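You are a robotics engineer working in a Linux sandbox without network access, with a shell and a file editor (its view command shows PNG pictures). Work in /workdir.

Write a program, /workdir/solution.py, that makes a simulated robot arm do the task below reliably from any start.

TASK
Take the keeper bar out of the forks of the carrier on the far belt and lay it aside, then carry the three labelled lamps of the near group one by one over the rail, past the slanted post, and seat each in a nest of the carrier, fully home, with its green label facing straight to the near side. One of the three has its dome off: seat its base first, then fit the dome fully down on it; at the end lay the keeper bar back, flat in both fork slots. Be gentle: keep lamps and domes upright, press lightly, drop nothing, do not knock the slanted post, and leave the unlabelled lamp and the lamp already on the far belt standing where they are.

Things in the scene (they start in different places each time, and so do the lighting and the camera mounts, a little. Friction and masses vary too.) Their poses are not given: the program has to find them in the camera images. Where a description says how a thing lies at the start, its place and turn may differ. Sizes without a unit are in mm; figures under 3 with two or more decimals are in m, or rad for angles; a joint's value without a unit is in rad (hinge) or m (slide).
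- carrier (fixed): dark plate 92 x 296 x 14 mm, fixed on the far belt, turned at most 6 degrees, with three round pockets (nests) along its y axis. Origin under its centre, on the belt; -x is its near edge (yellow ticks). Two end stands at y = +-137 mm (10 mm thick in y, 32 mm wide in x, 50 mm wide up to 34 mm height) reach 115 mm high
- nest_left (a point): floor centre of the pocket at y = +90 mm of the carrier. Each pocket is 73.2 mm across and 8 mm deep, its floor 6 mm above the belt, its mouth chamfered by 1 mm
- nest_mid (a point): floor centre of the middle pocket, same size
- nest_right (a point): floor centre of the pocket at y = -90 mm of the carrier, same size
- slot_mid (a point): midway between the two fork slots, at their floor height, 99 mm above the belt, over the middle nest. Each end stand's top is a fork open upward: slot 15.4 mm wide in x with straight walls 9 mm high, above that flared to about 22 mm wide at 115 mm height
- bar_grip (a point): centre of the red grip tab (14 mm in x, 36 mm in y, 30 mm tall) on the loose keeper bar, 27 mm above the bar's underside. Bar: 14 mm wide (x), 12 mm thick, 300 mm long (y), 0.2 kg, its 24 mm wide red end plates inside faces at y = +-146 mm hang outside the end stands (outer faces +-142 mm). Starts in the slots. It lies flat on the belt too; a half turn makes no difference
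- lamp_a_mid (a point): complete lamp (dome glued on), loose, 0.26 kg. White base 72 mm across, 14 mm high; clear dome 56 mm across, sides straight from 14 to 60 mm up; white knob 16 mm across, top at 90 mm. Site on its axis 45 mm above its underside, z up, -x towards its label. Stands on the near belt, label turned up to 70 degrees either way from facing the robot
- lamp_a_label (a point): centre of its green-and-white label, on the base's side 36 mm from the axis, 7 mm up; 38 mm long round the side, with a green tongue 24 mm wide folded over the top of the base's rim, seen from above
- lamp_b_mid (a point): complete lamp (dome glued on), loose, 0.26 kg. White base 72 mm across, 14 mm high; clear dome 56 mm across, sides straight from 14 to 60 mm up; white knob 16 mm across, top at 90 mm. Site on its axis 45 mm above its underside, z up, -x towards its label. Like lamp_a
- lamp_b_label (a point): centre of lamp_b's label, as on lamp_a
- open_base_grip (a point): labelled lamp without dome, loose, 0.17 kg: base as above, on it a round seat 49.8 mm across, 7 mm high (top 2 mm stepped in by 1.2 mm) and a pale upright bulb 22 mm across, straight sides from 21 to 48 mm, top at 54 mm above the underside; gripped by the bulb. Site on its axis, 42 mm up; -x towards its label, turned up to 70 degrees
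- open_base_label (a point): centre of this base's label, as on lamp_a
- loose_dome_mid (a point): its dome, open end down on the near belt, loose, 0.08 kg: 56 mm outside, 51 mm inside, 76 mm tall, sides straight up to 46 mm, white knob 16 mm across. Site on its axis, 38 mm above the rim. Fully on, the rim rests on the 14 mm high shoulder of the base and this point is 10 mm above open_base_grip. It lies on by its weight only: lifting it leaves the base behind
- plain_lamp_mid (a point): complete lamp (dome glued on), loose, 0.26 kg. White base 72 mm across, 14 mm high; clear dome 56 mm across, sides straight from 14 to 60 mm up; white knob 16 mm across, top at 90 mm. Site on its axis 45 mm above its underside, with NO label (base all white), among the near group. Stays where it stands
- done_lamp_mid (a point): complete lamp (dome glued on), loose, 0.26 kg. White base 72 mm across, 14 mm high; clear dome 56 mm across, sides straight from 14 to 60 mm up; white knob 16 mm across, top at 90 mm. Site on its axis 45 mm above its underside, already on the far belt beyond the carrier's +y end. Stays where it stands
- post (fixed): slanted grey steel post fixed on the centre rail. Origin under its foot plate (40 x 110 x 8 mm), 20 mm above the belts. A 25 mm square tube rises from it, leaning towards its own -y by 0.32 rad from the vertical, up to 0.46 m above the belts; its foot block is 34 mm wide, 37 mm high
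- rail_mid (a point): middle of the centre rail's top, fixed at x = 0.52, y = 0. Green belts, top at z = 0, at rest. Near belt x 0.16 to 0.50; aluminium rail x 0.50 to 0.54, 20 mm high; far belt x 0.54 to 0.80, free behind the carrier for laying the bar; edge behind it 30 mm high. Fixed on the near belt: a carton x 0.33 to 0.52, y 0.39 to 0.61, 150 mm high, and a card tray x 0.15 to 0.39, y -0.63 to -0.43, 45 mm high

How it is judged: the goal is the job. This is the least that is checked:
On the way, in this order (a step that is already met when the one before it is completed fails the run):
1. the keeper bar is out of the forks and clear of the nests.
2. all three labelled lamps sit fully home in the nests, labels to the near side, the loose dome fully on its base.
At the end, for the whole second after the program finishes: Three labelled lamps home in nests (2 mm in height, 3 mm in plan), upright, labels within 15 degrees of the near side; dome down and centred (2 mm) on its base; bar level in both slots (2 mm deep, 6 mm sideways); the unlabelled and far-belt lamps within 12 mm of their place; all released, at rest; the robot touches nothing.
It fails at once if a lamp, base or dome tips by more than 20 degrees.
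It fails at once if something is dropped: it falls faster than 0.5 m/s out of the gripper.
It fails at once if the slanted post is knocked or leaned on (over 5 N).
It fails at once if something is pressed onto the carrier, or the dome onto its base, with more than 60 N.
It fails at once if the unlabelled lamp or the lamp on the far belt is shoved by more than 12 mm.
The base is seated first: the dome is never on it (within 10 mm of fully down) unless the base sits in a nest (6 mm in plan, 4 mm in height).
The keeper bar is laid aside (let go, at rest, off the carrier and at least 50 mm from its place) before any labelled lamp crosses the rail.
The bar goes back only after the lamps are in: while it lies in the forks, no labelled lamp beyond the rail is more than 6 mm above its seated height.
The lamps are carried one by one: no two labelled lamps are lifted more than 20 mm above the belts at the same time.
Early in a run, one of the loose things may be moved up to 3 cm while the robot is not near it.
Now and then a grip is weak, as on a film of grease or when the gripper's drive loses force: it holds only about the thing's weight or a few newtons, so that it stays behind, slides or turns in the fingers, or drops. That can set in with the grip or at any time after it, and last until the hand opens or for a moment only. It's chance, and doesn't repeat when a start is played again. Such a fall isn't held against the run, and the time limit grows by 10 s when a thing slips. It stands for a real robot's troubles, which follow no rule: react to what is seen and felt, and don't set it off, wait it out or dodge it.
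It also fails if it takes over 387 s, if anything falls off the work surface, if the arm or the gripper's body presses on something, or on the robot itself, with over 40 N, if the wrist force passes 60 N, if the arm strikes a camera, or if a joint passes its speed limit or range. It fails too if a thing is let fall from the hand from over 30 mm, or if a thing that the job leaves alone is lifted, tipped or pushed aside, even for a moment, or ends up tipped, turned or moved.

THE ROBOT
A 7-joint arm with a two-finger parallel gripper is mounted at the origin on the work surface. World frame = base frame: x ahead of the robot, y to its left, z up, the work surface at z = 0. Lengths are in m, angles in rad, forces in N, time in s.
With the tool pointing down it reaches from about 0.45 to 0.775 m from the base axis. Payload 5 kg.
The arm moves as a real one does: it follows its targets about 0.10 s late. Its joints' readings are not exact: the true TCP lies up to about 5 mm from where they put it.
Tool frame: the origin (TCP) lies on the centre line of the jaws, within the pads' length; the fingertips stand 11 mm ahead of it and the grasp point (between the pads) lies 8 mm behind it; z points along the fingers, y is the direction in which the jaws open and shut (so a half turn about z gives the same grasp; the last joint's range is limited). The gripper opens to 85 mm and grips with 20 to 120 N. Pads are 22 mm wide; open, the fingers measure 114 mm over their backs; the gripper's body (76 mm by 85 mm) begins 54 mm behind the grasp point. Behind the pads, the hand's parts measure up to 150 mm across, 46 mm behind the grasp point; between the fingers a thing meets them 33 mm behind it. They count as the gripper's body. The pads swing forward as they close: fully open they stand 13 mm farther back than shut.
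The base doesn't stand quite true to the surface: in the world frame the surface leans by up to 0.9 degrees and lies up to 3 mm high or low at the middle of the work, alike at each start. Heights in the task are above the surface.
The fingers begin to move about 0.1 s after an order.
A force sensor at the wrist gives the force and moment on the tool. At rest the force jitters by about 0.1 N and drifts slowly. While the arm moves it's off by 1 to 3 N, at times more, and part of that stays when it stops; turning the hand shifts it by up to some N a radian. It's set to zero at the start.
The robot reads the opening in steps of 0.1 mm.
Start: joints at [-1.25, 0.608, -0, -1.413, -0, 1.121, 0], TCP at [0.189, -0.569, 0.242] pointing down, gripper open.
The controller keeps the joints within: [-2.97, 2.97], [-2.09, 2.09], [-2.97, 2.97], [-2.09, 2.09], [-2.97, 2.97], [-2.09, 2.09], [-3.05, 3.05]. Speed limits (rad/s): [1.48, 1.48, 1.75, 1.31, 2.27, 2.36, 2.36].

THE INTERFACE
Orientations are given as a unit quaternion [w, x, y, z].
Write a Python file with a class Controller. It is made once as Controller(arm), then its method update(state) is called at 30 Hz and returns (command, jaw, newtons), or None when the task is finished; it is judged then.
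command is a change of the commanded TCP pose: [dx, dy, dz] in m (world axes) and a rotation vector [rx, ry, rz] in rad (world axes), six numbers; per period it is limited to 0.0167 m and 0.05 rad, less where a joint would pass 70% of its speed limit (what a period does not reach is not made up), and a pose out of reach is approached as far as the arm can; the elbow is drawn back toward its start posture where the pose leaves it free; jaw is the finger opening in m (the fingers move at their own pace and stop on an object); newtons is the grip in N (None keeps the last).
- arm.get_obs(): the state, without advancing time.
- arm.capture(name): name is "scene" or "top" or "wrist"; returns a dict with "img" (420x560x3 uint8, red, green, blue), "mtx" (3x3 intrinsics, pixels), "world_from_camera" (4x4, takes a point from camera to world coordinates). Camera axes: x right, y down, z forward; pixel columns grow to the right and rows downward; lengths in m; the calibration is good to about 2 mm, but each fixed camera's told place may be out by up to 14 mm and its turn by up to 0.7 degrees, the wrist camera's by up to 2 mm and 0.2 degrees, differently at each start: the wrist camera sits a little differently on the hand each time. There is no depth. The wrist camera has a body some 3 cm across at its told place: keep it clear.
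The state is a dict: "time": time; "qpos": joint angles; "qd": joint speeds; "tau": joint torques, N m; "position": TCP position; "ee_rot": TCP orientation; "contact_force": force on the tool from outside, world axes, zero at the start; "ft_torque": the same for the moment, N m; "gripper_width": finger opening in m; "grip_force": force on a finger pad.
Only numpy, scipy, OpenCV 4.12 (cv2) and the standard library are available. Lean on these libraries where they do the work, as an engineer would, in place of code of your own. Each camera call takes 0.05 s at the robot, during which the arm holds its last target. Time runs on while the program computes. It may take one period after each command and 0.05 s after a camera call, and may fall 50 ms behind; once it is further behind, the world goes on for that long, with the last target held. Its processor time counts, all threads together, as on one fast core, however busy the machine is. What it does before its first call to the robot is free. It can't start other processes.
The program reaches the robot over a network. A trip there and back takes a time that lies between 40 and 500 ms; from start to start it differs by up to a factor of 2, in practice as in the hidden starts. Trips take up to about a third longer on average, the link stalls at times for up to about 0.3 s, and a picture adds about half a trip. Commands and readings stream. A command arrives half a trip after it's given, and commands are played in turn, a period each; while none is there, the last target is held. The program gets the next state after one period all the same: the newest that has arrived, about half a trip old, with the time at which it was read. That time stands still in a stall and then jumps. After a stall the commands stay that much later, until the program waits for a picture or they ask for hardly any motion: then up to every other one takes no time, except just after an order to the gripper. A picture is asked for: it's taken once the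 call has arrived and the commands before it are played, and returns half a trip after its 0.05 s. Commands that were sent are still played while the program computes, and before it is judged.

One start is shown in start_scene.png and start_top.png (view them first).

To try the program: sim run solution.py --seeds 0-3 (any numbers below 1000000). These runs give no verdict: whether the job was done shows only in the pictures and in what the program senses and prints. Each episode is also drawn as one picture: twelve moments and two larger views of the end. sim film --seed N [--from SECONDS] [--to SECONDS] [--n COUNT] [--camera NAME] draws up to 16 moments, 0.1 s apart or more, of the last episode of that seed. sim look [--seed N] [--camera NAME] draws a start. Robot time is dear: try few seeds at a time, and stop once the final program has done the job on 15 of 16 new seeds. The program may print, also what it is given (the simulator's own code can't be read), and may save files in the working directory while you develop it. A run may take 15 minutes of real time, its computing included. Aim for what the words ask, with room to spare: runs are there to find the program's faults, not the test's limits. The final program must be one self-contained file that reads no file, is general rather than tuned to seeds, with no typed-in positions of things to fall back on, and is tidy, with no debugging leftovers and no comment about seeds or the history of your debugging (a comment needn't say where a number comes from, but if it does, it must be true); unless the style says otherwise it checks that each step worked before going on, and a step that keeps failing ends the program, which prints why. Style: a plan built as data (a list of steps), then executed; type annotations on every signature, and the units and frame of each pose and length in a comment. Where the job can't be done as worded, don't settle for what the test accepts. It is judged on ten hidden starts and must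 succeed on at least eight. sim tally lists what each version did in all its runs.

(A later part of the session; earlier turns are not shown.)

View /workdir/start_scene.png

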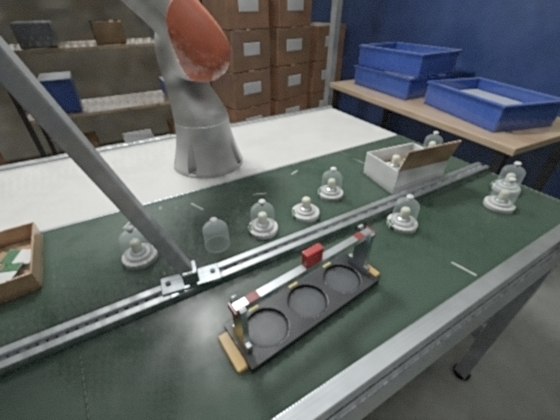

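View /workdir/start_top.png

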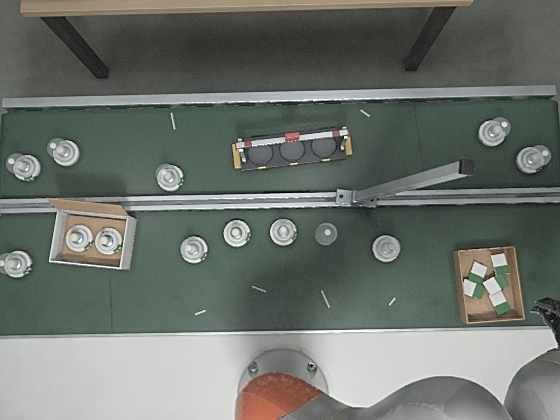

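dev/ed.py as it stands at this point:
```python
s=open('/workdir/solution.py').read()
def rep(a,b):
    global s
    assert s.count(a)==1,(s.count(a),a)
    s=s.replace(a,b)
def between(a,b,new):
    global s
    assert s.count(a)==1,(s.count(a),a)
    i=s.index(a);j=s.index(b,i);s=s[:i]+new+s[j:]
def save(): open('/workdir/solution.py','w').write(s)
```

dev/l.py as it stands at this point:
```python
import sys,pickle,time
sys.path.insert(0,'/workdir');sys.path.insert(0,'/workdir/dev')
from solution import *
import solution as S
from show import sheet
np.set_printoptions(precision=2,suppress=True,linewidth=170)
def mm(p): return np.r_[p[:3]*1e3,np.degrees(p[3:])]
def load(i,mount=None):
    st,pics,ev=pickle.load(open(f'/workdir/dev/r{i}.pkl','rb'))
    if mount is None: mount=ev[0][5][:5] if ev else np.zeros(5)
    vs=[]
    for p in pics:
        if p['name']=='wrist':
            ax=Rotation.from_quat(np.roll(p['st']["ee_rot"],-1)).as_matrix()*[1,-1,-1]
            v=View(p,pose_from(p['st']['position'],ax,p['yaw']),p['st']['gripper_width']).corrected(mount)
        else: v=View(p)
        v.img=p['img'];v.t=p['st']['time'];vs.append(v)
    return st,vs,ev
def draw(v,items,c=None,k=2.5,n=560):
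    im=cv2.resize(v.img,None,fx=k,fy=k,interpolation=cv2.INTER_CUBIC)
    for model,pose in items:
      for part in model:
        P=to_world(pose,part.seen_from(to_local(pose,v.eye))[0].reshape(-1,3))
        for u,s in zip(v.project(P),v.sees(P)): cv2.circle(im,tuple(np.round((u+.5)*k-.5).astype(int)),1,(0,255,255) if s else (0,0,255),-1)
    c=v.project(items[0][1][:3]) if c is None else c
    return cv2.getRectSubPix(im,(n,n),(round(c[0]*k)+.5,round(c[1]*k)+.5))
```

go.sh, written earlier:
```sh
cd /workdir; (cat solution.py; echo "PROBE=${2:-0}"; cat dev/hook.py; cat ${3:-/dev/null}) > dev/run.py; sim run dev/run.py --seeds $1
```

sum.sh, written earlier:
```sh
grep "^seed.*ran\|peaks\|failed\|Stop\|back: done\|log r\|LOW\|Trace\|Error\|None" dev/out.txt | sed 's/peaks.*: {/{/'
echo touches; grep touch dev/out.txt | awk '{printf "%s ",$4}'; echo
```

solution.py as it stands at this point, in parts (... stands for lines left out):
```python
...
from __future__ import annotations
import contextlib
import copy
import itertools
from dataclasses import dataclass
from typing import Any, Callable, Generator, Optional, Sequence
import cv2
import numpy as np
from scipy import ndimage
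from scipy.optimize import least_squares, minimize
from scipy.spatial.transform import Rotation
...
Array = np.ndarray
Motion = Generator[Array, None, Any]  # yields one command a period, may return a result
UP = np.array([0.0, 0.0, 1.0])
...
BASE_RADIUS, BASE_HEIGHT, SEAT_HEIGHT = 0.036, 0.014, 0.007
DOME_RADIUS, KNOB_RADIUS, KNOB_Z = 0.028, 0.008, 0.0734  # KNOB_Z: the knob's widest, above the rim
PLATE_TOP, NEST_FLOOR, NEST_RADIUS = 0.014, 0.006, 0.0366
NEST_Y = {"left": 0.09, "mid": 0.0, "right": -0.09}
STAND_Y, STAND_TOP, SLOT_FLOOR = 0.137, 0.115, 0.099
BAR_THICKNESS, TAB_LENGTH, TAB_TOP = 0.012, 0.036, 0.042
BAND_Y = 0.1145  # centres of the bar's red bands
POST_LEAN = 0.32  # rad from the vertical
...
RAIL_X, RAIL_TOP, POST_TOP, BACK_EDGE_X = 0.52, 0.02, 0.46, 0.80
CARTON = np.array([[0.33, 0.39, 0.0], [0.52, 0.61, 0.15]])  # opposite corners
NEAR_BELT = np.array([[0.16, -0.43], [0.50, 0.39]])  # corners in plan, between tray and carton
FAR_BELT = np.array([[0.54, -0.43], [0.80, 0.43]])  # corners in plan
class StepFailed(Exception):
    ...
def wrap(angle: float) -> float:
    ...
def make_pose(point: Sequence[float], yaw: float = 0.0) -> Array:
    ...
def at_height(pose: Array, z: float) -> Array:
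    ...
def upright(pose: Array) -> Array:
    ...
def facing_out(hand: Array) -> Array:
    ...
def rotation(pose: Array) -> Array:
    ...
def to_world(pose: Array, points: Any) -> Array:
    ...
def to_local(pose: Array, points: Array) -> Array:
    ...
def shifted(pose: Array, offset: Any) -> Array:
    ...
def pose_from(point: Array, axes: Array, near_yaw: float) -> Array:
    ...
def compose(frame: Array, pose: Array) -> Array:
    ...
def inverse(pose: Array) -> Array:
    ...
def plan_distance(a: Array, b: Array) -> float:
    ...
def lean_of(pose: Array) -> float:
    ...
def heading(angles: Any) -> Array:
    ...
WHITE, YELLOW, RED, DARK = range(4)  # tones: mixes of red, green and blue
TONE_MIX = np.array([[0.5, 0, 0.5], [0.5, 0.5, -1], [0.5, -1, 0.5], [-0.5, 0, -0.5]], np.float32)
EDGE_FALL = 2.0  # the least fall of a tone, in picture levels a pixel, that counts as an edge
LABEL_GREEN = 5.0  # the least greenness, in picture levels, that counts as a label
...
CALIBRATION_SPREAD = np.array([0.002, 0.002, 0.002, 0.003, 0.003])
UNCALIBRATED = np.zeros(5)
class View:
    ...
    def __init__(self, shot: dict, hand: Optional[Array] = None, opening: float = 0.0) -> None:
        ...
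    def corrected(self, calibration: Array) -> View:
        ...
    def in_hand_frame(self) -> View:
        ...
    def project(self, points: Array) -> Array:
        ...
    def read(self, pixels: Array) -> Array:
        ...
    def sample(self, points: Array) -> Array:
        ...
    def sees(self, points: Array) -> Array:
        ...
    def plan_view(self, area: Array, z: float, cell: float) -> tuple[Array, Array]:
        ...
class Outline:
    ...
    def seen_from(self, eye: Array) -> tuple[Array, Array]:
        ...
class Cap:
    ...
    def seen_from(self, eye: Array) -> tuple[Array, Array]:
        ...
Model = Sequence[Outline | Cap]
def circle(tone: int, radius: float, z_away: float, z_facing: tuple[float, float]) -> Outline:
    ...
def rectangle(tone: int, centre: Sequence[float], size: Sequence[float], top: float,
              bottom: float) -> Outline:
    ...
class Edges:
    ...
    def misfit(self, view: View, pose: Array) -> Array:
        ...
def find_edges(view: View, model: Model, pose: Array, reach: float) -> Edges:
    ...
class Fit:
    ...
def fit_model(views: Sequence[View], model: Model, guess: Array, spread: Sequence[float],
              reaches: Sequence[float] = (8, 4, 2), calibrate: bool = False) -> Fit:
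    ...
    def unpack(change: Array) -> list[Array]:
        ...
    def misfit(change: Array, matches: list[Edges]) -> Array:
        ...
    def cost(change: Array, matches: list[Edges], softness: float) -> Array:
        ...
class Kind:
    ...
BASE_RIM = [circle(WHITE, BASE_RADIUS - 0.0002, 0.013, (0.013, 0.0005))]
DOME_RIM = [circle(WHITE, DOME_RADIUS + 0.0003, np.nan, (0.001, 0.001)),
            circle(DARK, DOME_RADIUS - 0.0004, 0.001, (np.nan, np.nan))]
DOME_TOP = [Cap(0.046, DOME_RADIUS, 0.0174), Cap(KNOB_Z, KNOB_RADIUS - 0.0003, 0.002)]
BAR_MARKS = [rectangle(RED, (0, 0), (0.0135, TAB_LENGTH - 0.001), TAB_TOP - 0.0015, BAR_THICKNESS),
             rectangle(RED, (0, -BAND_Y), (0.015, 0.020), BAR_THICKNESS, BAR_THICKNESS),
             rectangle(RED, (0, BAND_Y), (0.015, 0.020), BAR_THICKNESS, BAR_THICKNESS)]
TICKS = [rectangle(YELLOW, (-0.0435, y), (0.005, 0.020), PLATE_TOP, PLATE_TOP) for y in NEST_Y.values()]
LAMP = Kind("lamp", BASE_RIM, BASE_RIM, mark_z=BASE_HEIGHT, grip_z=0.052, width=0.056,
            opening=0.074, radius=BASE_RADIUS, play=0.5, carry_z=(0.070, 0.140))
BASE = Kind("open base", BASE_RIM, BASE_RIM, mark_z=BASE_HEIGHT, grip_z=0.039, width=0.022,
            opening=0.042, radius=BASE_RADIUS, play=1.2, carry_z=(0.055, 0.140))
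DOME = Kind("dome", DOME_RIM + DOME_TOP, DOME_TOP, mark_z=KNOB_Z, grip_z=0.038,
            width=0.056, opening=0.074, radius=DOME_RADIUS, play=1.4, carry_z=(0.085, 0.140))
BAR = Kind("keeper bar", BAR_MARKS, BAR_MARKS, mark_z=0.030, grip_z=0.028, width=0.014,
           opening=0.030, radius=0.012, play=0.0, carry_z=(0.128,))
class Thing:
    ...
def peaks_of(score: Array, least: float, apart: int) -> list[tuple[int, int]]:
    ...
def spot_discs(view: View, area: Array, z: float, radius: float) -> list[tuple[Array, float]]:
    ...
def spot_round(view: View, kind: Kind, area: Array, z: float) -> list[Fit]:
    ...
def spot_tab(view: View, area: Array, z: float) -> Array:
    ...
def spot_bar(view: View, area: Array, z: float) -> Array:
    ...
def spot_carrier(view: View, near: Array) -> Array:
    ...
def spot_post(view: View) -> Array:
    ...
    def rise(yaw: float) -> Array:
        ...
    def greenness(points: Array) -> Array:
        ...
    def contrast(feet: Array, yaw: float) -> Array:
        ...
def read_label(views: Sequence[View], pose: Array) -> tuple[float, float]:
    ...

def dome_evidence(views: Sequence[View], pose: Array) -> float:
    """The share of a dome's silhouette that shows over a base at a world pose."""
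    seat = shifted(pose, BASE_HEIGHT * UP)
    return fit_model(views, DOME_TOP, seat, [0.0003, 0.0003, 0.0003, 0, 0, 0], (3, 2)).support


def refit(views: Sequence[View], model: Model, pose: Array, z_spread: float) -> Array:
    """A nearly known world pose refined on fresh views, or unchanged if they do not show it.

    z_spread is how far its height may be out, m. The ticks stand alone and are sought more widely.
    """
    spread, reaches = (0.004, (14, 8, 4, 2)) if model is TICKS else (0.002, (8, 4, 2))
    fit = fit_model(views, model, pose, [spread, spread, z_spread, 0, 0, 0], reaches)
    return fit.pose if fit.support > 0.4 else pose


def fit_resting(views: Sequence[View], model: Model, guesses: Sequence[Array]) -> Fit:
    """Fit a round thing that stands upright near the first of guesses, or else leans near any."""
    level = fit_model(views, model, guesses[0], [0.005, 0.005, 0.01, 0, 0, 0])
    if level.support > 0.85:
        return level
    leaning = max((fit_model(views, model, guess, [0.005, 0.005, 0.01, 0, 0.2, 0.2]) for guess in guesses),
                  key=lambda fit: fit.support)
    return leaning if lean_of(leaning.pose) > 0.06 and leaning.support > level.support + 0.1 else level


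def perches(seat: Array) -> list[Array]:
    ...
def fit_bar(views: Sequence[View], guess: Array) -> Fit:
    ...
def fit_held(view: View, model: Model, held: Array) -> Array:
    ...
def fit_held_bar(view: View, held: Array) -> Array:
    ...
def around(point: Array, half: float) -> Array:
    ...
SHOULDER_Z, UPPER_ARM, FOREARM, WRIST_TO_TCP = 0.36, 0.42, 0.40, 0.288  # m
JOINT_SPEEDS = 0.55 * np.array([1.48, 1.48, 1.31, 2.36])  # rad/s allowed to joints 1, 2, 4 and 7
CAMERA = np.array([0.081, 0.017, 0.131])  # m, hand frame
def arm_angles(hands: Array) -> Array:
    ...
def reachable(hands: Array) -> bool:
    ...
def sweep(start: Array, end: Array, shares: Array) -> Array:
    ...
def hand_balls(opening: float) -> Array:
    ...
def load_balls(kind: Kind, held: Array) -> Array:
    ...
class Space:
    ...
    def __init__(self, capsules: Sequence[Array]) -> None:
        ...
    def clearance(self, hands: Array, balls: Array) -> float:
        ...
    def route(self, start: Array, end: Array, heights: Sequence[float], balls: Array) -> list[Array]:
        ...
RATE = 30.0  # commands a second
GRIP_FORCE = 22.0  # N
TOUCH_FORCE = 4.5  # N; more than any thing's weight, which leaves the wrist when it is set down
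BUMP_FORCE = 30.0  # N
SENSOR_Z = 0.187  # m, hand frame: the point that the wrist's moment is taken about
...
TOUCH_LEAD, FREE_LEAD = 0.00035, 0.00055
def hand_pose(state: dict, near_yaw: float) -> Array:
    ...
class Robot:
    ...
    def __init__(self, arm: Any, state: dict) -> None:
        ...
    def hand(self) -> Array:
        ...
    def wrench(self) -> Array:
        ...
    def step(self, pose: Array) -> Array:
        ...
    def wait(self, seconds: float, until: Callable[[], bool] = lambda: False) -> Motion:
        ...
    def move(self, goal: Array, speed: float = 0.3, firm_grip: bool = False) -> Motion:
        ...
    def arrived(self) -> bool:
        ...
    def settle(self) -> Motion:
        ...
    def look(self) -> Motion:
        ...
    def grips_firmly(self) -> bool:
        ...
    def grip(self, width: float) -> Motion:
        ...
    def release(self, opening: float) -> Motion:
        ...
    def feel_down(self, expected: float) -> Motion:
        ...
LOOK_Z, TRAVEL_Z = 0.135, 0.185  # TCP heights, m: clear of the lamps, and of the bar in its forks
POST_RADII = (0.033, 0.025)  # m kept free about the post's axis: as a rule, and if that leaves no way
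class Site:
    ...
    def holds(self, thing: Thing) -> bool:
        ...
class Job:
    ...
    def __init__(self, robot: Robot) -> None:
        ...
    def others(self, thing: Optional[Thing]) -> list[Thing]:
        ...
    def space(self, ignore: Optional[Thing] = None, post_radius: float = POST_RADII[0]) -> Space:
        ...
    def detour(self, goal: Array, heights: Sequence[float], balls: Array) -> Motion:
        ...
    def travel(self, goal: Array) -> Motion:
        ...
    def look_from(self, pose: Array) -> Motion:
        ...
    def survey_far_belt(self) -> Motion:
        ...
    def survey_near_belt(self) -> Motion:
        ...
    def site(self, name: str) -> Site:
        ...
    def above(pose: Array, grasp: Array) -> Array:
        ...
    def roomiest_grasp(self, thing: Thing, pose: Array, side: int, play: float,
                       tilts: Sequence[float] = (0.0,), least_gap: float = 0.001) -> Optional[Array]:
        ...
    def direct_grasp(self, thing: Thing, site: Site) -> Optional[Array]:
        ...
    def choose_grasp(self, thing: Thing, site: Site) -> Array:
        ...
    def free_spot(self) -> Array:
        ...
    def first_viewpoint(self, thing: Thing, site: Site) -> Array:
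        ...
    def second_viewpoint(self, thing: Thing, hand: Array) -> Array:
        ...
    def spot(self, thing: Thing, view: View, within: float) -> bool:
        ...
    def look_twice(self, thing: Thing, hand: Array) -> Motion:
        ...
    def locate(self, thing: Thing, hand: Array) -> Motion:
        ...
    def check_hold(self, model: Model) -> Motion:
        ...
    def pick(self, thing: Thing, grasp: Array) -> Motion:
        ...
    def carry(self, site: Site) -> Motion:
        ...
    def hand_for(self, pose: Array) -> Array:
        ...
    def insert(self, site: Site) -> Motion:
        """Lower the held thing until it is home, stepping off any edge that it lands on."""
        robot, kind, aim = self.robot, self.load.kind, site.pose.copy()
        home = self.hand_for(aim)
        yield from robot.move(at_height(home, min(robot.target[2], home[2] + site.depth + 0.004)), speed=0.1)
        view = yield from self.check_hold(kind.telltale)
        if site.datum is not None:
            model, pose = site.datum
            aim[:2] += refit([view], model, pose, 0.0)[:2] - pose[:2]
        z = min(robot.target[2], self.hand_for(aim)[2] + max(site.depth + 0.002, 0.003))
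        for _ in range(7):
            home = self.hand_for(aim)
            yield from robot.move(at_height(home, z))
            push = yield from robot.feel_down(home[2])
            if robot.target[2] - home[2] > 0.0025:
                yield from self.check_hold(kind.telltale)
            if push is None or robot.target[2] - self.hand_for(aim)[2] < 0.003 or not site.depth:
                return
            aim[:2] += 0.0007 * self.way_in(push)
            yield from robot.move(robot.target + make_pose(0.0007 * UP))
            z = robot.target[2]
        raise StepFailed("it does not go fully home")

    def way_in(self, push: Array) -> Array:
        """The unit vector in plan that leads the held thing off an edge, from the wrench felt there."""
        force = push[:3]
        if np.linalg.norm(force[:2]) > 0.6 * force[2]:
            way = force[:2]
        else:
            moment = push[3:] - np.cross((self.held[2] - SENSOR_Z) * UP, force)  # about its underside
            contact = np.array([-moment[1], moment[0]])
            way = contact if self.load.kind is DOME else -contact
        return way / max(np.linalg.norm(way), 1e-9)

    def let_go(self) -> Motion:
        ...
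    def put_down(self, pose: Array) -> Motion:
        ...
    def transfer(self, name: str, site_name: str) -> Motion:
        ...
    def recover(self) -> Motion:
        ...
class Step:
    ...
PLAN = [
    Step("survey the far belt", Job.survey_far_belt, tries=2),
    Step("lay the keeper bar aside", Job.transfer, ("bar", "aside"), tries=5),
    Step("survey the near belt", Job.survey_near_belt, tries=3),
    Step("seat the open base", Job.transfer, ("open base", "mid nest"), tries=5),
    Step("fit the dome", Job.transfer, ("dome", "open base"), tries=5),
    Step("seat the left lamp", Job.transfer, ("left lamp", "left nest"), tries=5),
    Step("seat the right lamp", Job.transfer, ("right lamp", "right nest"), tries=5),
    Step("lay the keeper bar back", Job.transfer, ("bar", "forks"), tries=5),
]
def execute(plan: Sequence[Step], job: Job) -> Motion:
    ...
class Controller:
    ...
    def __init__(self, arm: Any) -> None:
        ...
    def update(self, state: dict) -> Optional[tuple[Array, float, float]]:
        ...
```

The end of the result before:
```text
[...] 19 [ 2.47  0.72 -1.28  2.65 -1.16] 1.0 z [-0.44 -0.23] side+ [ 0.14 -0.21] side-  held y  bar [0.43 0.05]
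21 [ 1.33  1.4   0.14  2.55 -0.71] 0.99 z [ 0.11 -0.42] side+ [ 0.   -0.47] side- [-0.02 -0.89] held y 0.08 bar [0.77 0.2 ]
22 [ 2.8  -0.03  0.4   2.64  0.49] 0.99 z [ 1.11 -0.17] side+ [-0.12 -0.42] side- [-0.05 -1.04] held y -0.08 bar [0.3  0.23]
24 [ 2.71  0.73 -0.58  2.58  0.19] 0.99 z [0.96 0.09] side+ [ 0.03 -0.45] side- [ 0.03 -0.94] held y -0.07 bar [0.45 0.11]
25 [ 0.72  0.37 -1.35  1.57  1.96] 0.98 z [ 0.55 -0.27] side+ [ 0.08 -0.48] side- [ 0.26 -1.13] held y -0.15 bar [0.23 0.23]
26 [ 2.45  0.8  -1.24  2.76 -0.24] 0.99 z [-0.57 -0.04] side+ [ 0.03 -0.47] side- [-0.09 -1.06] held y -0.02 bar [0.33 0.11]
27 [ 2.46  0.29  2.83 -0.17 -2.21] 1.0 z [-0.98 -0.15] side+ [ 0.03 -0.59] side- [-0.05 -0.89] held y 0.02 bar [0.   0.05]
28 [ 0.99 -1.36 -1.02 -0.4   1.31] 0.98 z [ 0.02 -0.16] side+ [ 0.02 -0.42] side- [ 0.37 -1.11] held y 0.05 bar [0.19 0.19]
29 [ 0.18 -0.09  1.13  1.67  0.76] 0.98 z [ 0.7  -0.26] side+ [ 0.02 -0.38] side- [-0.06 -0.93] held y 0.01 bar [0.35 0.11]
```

```bash
cd /workdir/dev && python3 - <<'E'
from ed import *
between("def refit(","def fit_resting",'''def refit(views: Sequence[View], model: Model, pose: Array, z_spread: float) -> Array:
    """A nearly known world pose, its height out by up to z_spread (m), refined if the views show it."""
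    fit = fit_model(views, model, pose, [0.002, 0.002, z_spread, 0, 0, 0])
    return fit.pose if fit.support > 0.4 else pose


''')
rep('''        for _ in range(7):
''','''        way = heading(aim[3])[:2]
        for _ in range(7):
''')
rep('''            aim[:2] += 0.0007 * self.way_in(push)
''','''            way = self.way_in(push, way)
            aim[:2] += 0.0007 * way
''')
rep("def way_in(self, push: Array) -> Array:","def way_in(self, push: Array, last_way: Array) -> Array:")
rep('''            way = force[:2]
        else:''','''            way = force[:2]
        elif self.load.kind is BAR:  # too narrow for the moment to tell which side it rests on
            way = last_way
        else:''')
save()
E
cd ..; bash dev/go.sh 19-22 > dev/out.txt 2>&1; bash dev/sum.sh; grep ^seed dev/out.txt; grep "aim shift" dev/out.txt
```

```text
seed 19: ran (232.47 s, 4.79 s of it while the program computed)
  {'wrist_N': 12.95, 'joint_speed': 0.51}
     21.6 s  lay the keeper bar aside: failed, the grip is weak
           [27.3 #9] touch -1.74 None
    230.8 s  lay the keeper bar back: done
    log r33
seed 20: ran (249.12 s, 4.04 s of it while the program computed)
  {'wrist_N': 13.71, 'joint_speed': 0.51}
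    247.3 s  lay the keeper bar back: done
    log r32
seed 21: ran (221.29 s, 5.43 s of it while the program computed)
  {'wrist_N': 11.41, 'joint_speed': 0.51}
           [121.0 #31] touch -5.33 None
    219.5 s  lay the keeper bar back: done
    log r30
seed 22: ran (244.41 s, 3.88 s of it while the program computed)
  {'wrist_N': 11.48, 'joint_speed': 0.51}
     67.8 s  seat the open base: failed, the grip is weak
           [75.6 #23] touch -1.84 None
    242.7 s  lay the keeper bar back: done
    log r31
touches
-1.74 -2.47 -0.38 -0.95 -0.9 -0.64 1.06 -2.36 0.11 -0.17 -0.76 0.17 0.86 -0.0 -0.28 -5.33 -0.41 -0.05 1.12 -0.42 -1.84 0.16 -0.25 -0.34 -0.78 1.01 
seed 19: ran (232.47 s, 4.79 s of it while the program computed)
seed 20: ran (249.12 s, 4.04 s of it while the program computed)
seed 21: ran (221.29 s, 5.43 s of it while the program computed)
seed 22: ran (244.41 s, 3.88 s of it while the program computed)
seed 19 drawn, picture: /workdir/pics/film_58_19.png
seed 20 drawn, picture: /workdir/pics/film_58_20.png
seed 21 drawn, picture: /workdir/pics/film_58_21.png
seed 22 drawn, picture: /workdir/pics/film_58_22.png
           [27.3 #9] in; aim shift [-0.    0.02 -1.74]
           [46.5 #14] in; aim shift [-0.    0.01 -2.47]
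           [106.3 #28] in; aim shift [-0.71  0.36 -0.38]
           [134.9 #35] in; aim shift [-0.16 -0.29 -0.95]
           [166.7 #42] in; aim shift [-0.49 -0.3  -0.91]
           [198.1 #49] in; aim shift [-0.1  -0.3  -0.64]
           [227.1 #56] in; aim shift [-0.06  0.44  1.06]
           [40.5 #10] in; aim shift [ 0.    0.   -2.36]
           [96.9 #24] in; aim shift [-0.44  0.48  0.11]
           [132.3 #31] in; aim shift [-0.15 -0.02 -0.17]
           [171.4 #38] in; aim shift [-0.51 -0.74 -0.76]
           [206.5 #45] in; aim shift [-0.42  0.2   0.17]
           [243.1 #52] in; aim shift [0.01 0.4  0.86]
           [33.2 #10] in; aim shift [-0.  0. -0.]
           [83.9 #24] in; aim shift [-0.61  0.42 -0.28]
           [121.0 #31] in; aim shift [-0.27 -0.11 -5.33]
           [155.1 #38] in; aim shift [-0.26 -0.67 -0.41]
           [186.7 #45] in; aim shift [-0.49  0.4  -0.04]
           [215.7 #52] in; aim shift [-0.08  0.42  1.12]
           [34.7 #10] in; aim shift [ 0.    0.   -0.42]
           [75.6 #23] in; aim shift [ 0.    0.   -1.84]
           [101.1 #28] in; aim shift [-0.6   0.7   0.16]
           [133.8 #35] in; aim shift [-0.09 -0.04 -0.25]
           [170.5 #42] in; aim shift [-0.08 -0.91 -0.34]
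           [205.0 #49] in; aim shift [-0.76  0.35 -0.78]
           [238.5 #56] in; aim shift [-0.03  0.62  1.01]
```

```bash
cd /workdir && awk '/^seed 21: ran/,/log r30/' dev/out.txt | sed -n 24,36p | cut -c1-160; cd dev; python3 - <<'E'
from l import *
st,vs,ev=load(30)
for s in [s for s in st if 104<s['time']<124][::15]: print(round(s['time'],1),round(s['position'][2]*1e3,2),s['contact_force'],round(s['grip_force'],1),s['gripper_width'])
E
```

View /workdir/pics/film_58_21.png

```text
     88.1 s  seat the open base: done
           [92.2 #28] loc dome [427.43 186.79  -1.75   0.     0.     0.  ]
           [97.9 #29] hold [ -0.5   -0.02 -37.55 -90.     0.     0.  ]
           [97.9 #29] route z 0.123 vias 0
           [100.5 #30] hold [ -0.5   -0.02 -37.55 -90.     0.     0.  ]
           [102.2 #31] hold [ -0.5   -0.02 -37.55 -90.     0.     0.  ]
           [121.0 #31] touch -5.33 None
           [121.0 #31] in; aim shift [-0.27 -0.11 -5.33]
           [126.4 #33] loc dome [632.52 -39.34  19.29  -4.22  -0.29   0.  ] in carrier [-0.04  0.55 19.86  0.    0.   -0.  ]
    127.0 s  fit the dome: done
           [134.1 #35] loc lamp [435.97  22.1   -0.93 -58.     0.     0.  ]
           [139.6 #36] hold [ -0.02  -0.07 -52.42  90.     0.     0.  ]
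           [139.6 #36] route z 0.122 vias 0
104.0 65.89 [-2.58 -1.15 -0.38] 20.2 0.054171
104.5 65.24 [-2.47 -1.24 -0.65] 20.2 0.054171
105.0 64.68 [-2.31 -1.21 -0.41] 20.2 0.054171
105.5 64.17 [-2.45 -1.2  -0.34] 20.3 0.054171
106.0 63.61 [-2.54 -1.17 -0.31] 20.3 0.054171
106.5 63.12 [-2.36 -1.22 -0.67] 20.3 0.054171
107.0 62.46 [-2.37 -1.26 -0.61] 20.3 0.054171
107.5 61.85 [-2.45 -1.14 -0.39] 20.3 0.054171
108.0 61.28 [-2.32 -1.25 -0.48] 20.3 0.054171
108.5 60.7 [-2.21 -1.09 -0.58] 20.3 0.054171
109.0 60.15 [-2.26 -1.06 -0.54] 20.3 0.054171
109.5 59.56 [-2.32 -1.09 -0.42] 20.3 0.054171
110.0 58.96 [-2.38 -1.08 -0.55] 20.3 0.054171
110.5 58.6 [-2.47 -1.04 -0.45] 20.3 0.054171
111.0 58.16 [-2.41 -1.08 -0.56] 20.3 0.054171
111.5 57.79 [-2.31 -1.03 -0.55] 20.3 0.054171
112.0 57.36 [-2.34 -1.25 -0.58] 20.3 0.054171
112.5 56.97 [-2.31 -1.02 -0.46] 20.3 0.054171
113.0 56.69 [-2.33 -1.28  1.82] 20.6 0.054171
113.5 56.38 [-2.16 -1.07  2.12] 20.8 0.054171
114.0 56.1 [-2.28 -1.16  2.28] 21.1 0.054171
114.5 55.85 [-2.1  -1.05  2.36] 21.3 0.054171
115.0 55.57 [-2.18 -1.1   2.14] 20.3 0.054171
115.5 55.28 [-2.18 -0.95  2.18] 20.3 0.054171
116.0 54.99 [-2.2  -1.07  2.16] 20.3 0.054171
116.5 54.69 [-2.28 -1.15  2.2 ] 20.3 0.054171
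117.0 54.43 [-2.16 -1.19  2.1 ] 20.3 0.054171
117.5 54.32 [-2.26 -1.17  2.19] 20.3 0.054171
118.0 54.02 [-2.43 -1.15  2.16] 20.3 0.054171
118.5 53.68 [-2.4  -1.04  2.19] 20.3 0.054171
119.0 53.4 [-2.48 -1.07  2.39] 20.3 0.054171
119.5 53.12 [-2.57 -1.03  2.1 ] 20.3 0.054171
120.0 52.78 [-2.51 -1.03  2.28] 20.3 0.054171
120.5 52.49 [-2.57 -1.17  2.16] 20.3 0.054171
121.0 52.19 [-2.57 -1.15  2.23] 20.3 0.054171
121.5 51.93 [-2.57 -1.02  2.47] 20.3 0.054171
122.0 51.87 [-2.51 -1.1   0.42] 0.0 0.073944
122.5 86.65 [-2.64 -0.68  0.3 ] 0.0 0.073944
123.0 141.41 [-2.87 -0.72  0.56] 0.0 0.073944
123.5 149.69 [-2.9  -1.08  0.24] 0.0 0.073944
```

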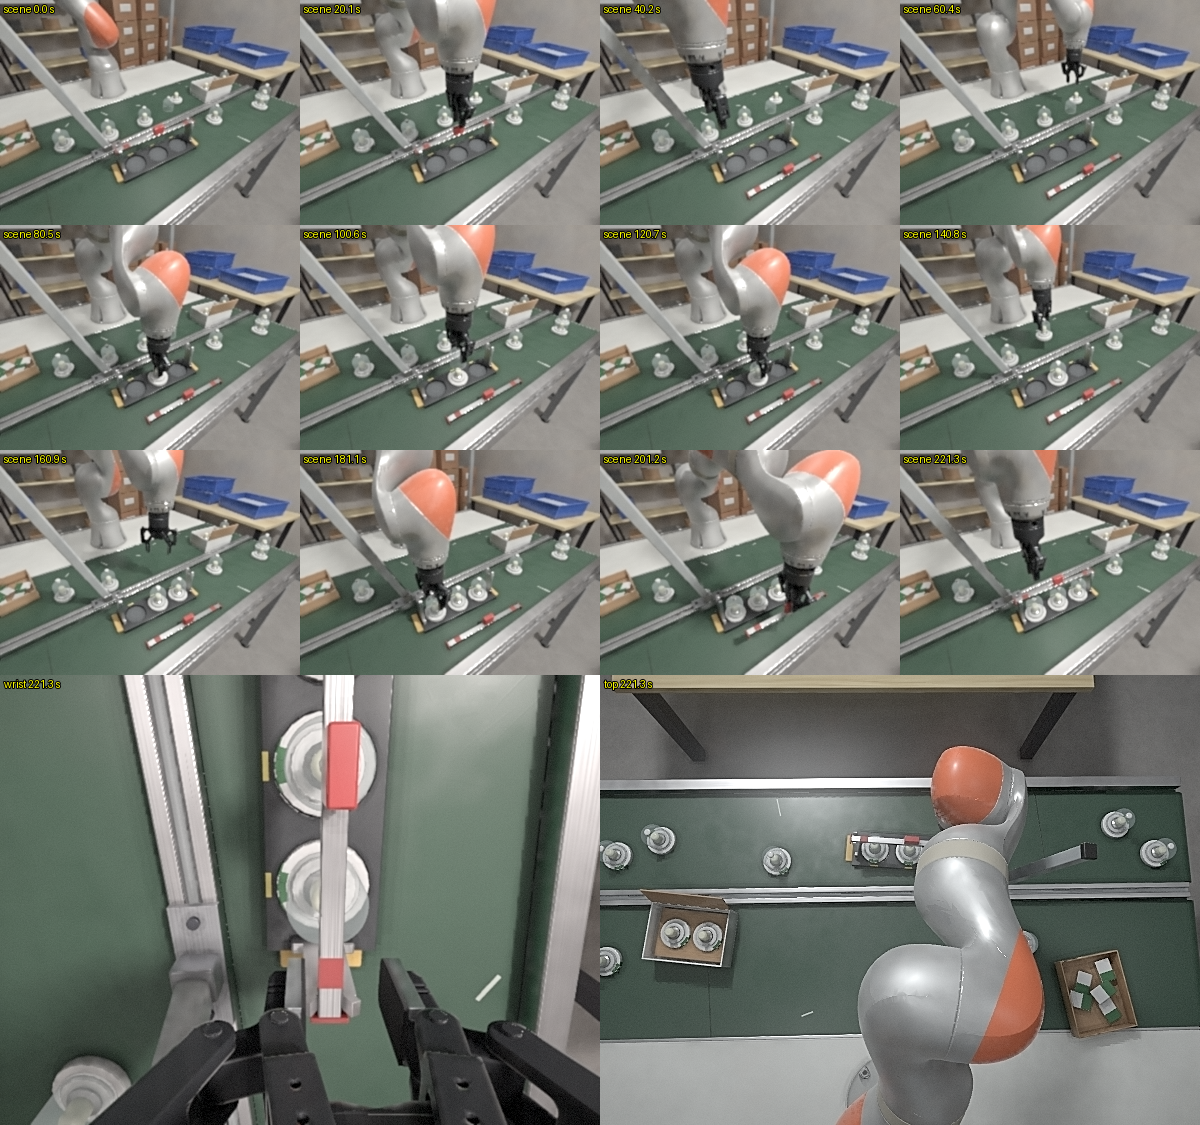

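```bash
cd /workdir && python3 - <<'E'
import ast,re
s=open('solution.py').read();t=ast.parse(s)
print('long',[i+1 for i,l in enumerate(s.split('\n')) if len(l)>110])
for n in ast.walk(t):
    if isinstance(n,ast.FunctionDef):
        if n.returns is None or any(a.annotation is None and a.arg!='self' for a in n.args.args): print('unannotated',n.name)
names=[n.name for n in ast.walk(t) if isinstance(n,(ast.FunctionDef,ast.ClassDef))]+re.findall(r'\b[A-Z][A-Z_]{2,}\b',s)
print('unused',{n for n in names if len(re.findall(r'\b'+n+r'\b',s))<2})
print(re.findall(r'(?i).*(?:seed|dbg|debug|todo).*',s), '\n\n\n\n' in s)
E
sed -n '/^def spot_post/,/^def fit_resting/p;/def survey_far_belt/,/def locate/p' solution.py
```

```text
long []
unused {'TM_CCOEFF', 'Controller', 'TM_CCOEFF_NORMED', 'NEST_RADIUS', 'update', 'INTER_LINEAR', 'BORDER_REPLICATE'}
[] False
def spot_post(view: View) -> Array:
    """The two ends of the post's axis (m, world): a grey streak that ends over the green far belt."""
    def rise(yaw: float) -> Array:
        return (POST_TOP - RAIL_TOP) * (np.tan(POST_LEAN) * heading(yaw - np.pi / 2) + UP)

    def greenness(points: Array) -> Array:
        return np.interp(-view.sample(points)[..., RED], [3, 6], [0, 1])  # glare leaves little green

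    def contrast(feet: Array, yaw: float) -> Array:
        shaft, tip = (feet[:, None] + np.linspace(low, 1, 16)[:, None] * rise(yaw) for low in (0.5, 0.94))
        steps = []
        for axis, outwards in ((shaft, [-0.017, 0, 0]), (shaft, [0.017, 0, 0]), (tip, 0.09 * rise(yaw))):
            inside = (greenness(axis - [0.009, 0, 0]) + greenness(axis + [0.009, 0, 0])) / 2
            steps.append(np.mean(greenness(axis + outwards) - inside, axis=1))
        return (np.min(steps, axis=0) + np.mean(steps, axis=0)) / 2

    feet = np.array([[RAIL_X + dx, y, RAIL_TOP] for dx in np.arange(-0.03, 0.031, 0.005)
                     for y in np.arange(-0.4, 0.4, 0.01)])
    yaws = np.linspace(-0.24, 0.24, 7)
    table = np.array([contrast(feet, yaw) for yaw in yaws])
    row, column = np.unravel_index(table.argmax(), table.shape)
    corners = np.r_[feet[column, :2], yaws[row]] + np.eye(4, 3) * [0.005, 0.01, 0.05]
    best = minimize(lambda p: -contrast(np.array([[p[0], p[1], RAIL_TOP]]), p[2])[0], corners[3],
                    method="Nelder-Mead", options={"initial_simplex": corners, "maxfev": 120})
    if best.fun > -0.55:
        raise StepFailed("the slanted post is not in sight")
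    foot = np.array([RAIL_X, best.x[1], RAIL_TOP])
    return np.array([foot, foot + rise(best.x[2])])


def read_label(views: Sequence[View], pose: Array) -> tuple[float, float]:
    """The yaw (rad) that the green tongue gives a base at a pose, and how strongly green it is."""
    angles = np.radians(np.arange(0, 360, 2))
    rings = np.array([0.0315, 0.033, 0.0345])[:, None, None] * heading(angles) + [0, 0, BASE_HEIGHT]
    points = to_world(pose, rings)
    seen = np.array([view.sees(points) for view in views])
    green = np.array([-view.sample(points)[..., RED] for view in views])
    green = np.clip(green - np.median(green[seen]), -5, 20)
    profile = np.sum(green * seen, axis=(0, 1)) / np.maximum(seen.sum(axis=(0, 1)), 1)
    profile = ndimage.uniform_filter1d(profile, 21, mode="wrap")  # the tongue spans 42 degrees
    return wrap(angles[profile.argmax()] - np.pi), float(profile.max())


def dome_evidence(views: Sequence[View], pose: Array) -> float:
    """The share of a dome's silhouette that shows over a base at a world pose."""
    seat = shifted(pose, BASE_HEIGHT * UP)
    return fit_model(views, DOME_TOP, seat, [0.0003, 0.0003, 0.0003, 0, 0, 0], (3, 2)).support


def refit(views: Sequence[View], model: Model, pose: Array, z_spread: float) -> Array:
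    """A nearly known world pose, its height out by up to z_spread (m), refined if the views show it."""
    fit = fit_model(views, model, pose, [0.002, 0.002, z_spread, 0, 0, 0])
    return fit.pose if fit.support > 0.4 else pose


def fit_resting(views: Sequence[View], model: Model, guesses: Sequence[Array]) -> Fit:
    def survey_far_belt(self) -> Motion:
        """Find the post, the carrier, the bar and the far lamp, and calibrate the wrist camera."""
        top = View(self.robot.arm.capture("top"))
        rough_bar = spot_bar(top, FAR_BELT, SLOT_FLOOR)
        self.post, self.carrier = spot_post(top), at_height(rough_bar, 0.0)
        self.things, self.robot.calibration = {"bar": Thing(BAR, rough_bar)}, UNCALIBRATED
        start, views = self.robot.target, []
        for bearing in (np.arctan2(start[1], start[0]), 0.0):  # well inside the post, known only roughly yet
            yield from self.travel(make_pose(0.44 * heading(bearing) + 0.23 * UP, start[3]))
        for x, y, z, yaw in ((-0.05, 0.02, 0.23, -1.57), (-0.04, 0.0, 0.18, -1.57),
                             (-0.085, 0.0, 0.18, 0.0), (-0.01, 0.02, 0.23, 1.57),
                             (0.0, 0.0, 0.175, 1.57)):  # hand poses, carrier frame
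            views.append((yield from self.look_from(compose(self.carrier, make_pose([x, y, z], yaw)))))
            if len(views) == 1:
                self.carrier = spot_carrier(views[0], rough_bar)
        fit = fit_model(views, TICKS, self.carrier, [0.01, 0.01, 0.005, 0.03, 0.01, 0],
                        (14, 8, 4, 2), calibrate=True)
        if fit.support < 0.4:
            raise StepFailed("the carrier's ticks are not seen clearly")
        self.carrier, self.robot.calibration = fit.pose, fit.calibration
        self.things["bar"] = Thing(BAR, self.site("forks").pose, self.site("aside").pose)
        top.eye[:2] += self.carrier[:2] - rough_bar[:2]
        self.post = spot_post(top)
        beyond_carrier = np.array([[FAR_BELT[0, 0], self.carrier[1] + STAND_Y + BASE_RADIUS], FAR_BELT[1]])
        for centre, _ in spot_discs(top, beyond_carrier, BASE_HEIGHT, BASE_RADIUS)[:1]:
            self.things["far lamp"] = Thing(LAMP, make_pose(centre * [1, 1, 0]))

    def survey_near_belt(self) -> Motion:
        """Find and tell apart the five things of the near group, looking from the labels' side."""
        self.robot.jaw, views = 0.085, []
        for bearing in np.linspace(-0.78, 0.78, 7):
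            pose = make_pose(0.43 * heading(bearing) + 0.2 * UP, bearing + 2.7)
            views.append((yield from self.look_from(pose)))
        bases: list[Array] = []
        sightings = [fit for view in views for fit in spot_round(view, BASE, NEAR_BELT, 0.0)]
        for sighting in sorted(sightings, key=lambda fit: -fit.support):
            if len(bases) < 4 and all(plan_distance(sighting.pose, base) > 0.05 for base in bases):
                fit = fit_model(views, BASE_RIM, sighting.pose, [0.005, 0.005, 0.005, 0, 0, 0], (4, 2))
                if fit.support > 0.5 and abs(fit.pose[2]) < 0.015:
                    bases.append(fit.pose)
        domes = [fit for view in views for fit in spot_round(view, DOME, NEAR_BELT, 0.0)
                 if all(plan_distance(fit.pose, base) > 0.055 for base in bases)]
        if len(bases) < 4 or not domes:
            raise StepFailed(f"saw {len(bases)} of 4 bases, and the dome {len(domes)} times")
        glass = np.array([dome_evidence(views, pose) for pose in bases])
        yaws, green = np.array([read_label(views, pose) for pose in bases]).T
        bare, plain = glass.argmin(), green.argmin()
        if np.sort(glass)[1] < glass[bare] + 0.2:
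            raise StepFailed("cannot tell which lamp has no dome")
        if bare == plain or np.sort(green)[1] < max(1.7 * green[plain], LABEL_GREEN):
            raise StepFailed("cannot tell which lamp has no label")
        right, left = sorted({0, 1, 2, 3} - {bare, plain}, key=lambda index: bases[index][1])
        for name, kind, index in (("open base", BASE, bare), ("plain lamp", LAMP, plain),
                                  ("left lamp", LAMP, left), ("right lamp", LAMP, right)):
            self.things[name] = Thing(kind, make_pose(bases[index], yaws[index]))
        self.things["dome"] = Thing(DOME, max(domes, key=lambda fit: fit.support).pose)

    # -- finding one thing and a grasp for it

    def site(self, name: str) -> Site:
        """The site of a name used in the plan."""
        if name == "aside":
            pose = shifted(self.carrier, [0.115, NEST_Y["left"] / 2, 0])  # knuckles between two lamps
            pose[0] = min(pose[0], BACK_EDGE_X - 0.037)
            return Site(pose, slack=(0.012, 0.015, 0.008))
        if name == "forks":
            return Site(shifted(self.carrier, SLOT_FLOOR * UP), 0.010, slack=(0.003, 0.005, 0.0035),
                        datum=(TICKS, self.carrier))
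        if name == "open base":
            base = self.things[name].pose
            return Site(np.r_[to_world(base, BASE_HEIGHT * UP), self.carrier[3:]], SEAT_HEIGHT,
                        datum=(BASE_RIM, base))
        y = NEST_Y[name.removesuffix(" nest")]
        return Site(shifted(self.carrier, [0, y, NEST_FLOOR]), PLATE_TOP - NEST_FLOOR,
                    side=-1 if y > 0 else 1, datum=(TICKS, self.carrier))

    @staticmethod
    def above(pose: Array, grasp: Array) -> Array:
        """The hand pose, up a thing's axis from a grasp on it, from which it is looked at."""
        z = min(LOOK_Z + max(pose[2], 0.0), TRAVEL_Z)
        return grasp + make_pose(rotation(pose)[:, 2] * (z - grasp[2]))

    def roomiest_grasp(self, thing: Thing, pose: Array, side: int, play: float,
                       tilts: Sequence[float] = (0.0,), least_gap: float = 0.001) -> Optional[Array]:
        """The best hand pose on a thing if it were at a pose, or None if none leaves least_gap (m).

        The jaws are within play (rad) of its x axis, and the hand is tilted about them by one of
        tilts (rad). Other things being equal, the camera is on the given side (+-1, along its y).
        """
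        space, balls, options = self.space(ignore=thing), hand_balls(thing.kind.opening), []
        for sign, twist, tilt in itertools.product((1, -1), np.unique(np.linspace(-play, play, 9)), tilts):
            level = compose(pose, make_pose(thing.kind.grip_z * UP, sign * np.pi / 2 + twist))
            grasp = facing_out(compose(level, np.r_[np.zeros(5), tilt]))
            gap = space.clearance(sweep(grasp, self.above(pose, grasp), np.linspace(0, 1, 5)), balls)
            if gap > least_gap:
                merit = min(gap, 0.012) - 0.006 * abs(twist) - 0.04 * abs(tilt) + 0.002 * sign * side
                options.append((merit, grasp))
        return max(options, key=lambda option: option[0])[1] if options else None

    def direct_grasp(self, thing: Thing, site: Site) -> Optional[Array]:
        """A hand pose on a thing with which it can go straight to a site, if there is one."""
        return self.roomiest_grasp(thing, thing.pose, site.side, thing.kind.play)

    def choose_grasp(self, thing: Thing, site: Site) -> Array:
        """A hand pose on a thing: one that suits a site, or else any that there is room for."""
        grasp = self.direct_grasp(thing, site)
        if grasp is None and thing.kind is not BAR:
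            grasp = self.roomiest_grasp(thing, thing.pose, site.side, 1.4, np.linspace(-0.3, 0.3, 7))
        if grasp is None:
            raise StepFailed("there is no room to grip it")
        return grasp

    def free_spot(self) -> Array:
        """A pose on the near belt where the held thing can be put down and then gripped directly."""
        thing, grip = self.load, inverse(self.held)
        space, balls = self.space(ignore=thing), hand_balls(thing.kind.opening)
        spots = [make_pose(radius * heading(bearing) + thing.rest[2] * UP, yaw)
                 for radius in (0.435, 0.46, 0.485) for bearing in np.linspace(-0.8, 0.7, 31)
                 for yaw in (thing.pose[3], 0.0, 0.8, -0.8)]
        for spot in sorted([thing.rest, *spots], key=lambda spot: plan_distance(spot, thing.rest)):
            room = min(plan_distance(spot, other.pose) for other in self.others(thing))
            if spot[0] > NEAR_BELT[1, 0] - 0.045 or room < 0.085:
                continue
            hand = facing_out(compose(spot, grip))
            if (space.clearance(sweep(hand, at_height(hand, LOOK_Z), np.linspace(0, 1, 5)), balls) > 0.004
                    and self.roomiest_grasp(thing, spot, 1, thing.kind.play, least_gap=0.004) is not None):
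                return spot + make_pose(0.01 * plan_distance(spot, thing.rest) * UP)  # the belt may rise
        raise StepFailed("there is no free spot to grip it from")

    def first_viewpoint(self, thing: Thing, site: Site) -> Array:
        """The hand pose over a thing's likely grasp or, if there seems to be none, higher up."""
        try:
            return self.above(thing.pose, self.choose_grasp(thing, site))
        except StepFailed:
            return facing_out(make_pose(at_height(thing.pose, TRAVEL_Z), self.robot.target[3]))

    def second_viewpoint(self, thing: Thing, hand: Array) -> Array:
        """A free hand pose beside one, with the camera over the thing's label side if it can be."""
        overhead = to_world(thing.pose, [-0.02, 0, 0]) - to_world(hand, CAMERA)
        sideways = 0.05 * heading(thing.pose[3] + np.array([2, 1, 3, 0]) * np.pi / 2)
        space, balls = self.space(), hand_balls(self.robot.jaw)
        for shift, rise in itertools.product([overhead, 0.6 * overhead, *sideways], (0, 0.02, 0.04)):
            pose = hand + make_pose([shift[0], shift[1], rise])
            if space.clearance(pose[None], balls) > 0.008:
                return pose
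        return hand + make_pose(0.04 * UP)

    def spot(self, thing: Thing, view: View, within: float) -> bool:
        """Update a thing's pose roughly, if a view shows it within a distance (m) of where it should be."""
        area, z = around(thing.pose, within), thing.pose[2]
        if thing.kind is BAR:
            thing.pose = spot_bar(view, area, z)
            return True
        others = [other.pose for other in self.others(thing) if other.kind is not BAR]
        poses = [fit.pose for fit in spot_round(view, thing.kind, area, z)
                 if all(plan_distance(fit.pose, other) > 0.045 for other in others)]
        if thing.kind is not DOME:  # an empty nest is a pale disc too, but has no label
            poses = [pose for pose in poses if read_label([view], pose)[1] > LABEL_GREEN] or poses
        if poses:
            nearest = min(poses, key=lambda pose: plan_distance(pose, thing.pose))
            thing.pose = make_pose(nearest, thing.pose[3])
        return bool(poses)

    def look_twice(self, thing: Thing, hand: Array) -> Motion:
        """Spot a thing from a hand pose or beside it, or else from higher up; return two views of it."""
        for rise, within in ((0.0, 0.08), (0.08, 0.2)):
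            first = yield from self.look_from(hand + make_pose(rise * UP))
            spotted = self.spot(thing, first, within)
            second = yield from self.look_from(self.second_viewpoint(thing, hand))
            if spotted or self.spot(thing, second, within):
                return [first, second]
        raise StepFailed("it is not in sight, or has fallen over")

    def locate(self, thing: Thing, hand: Array) -> Motion:
```

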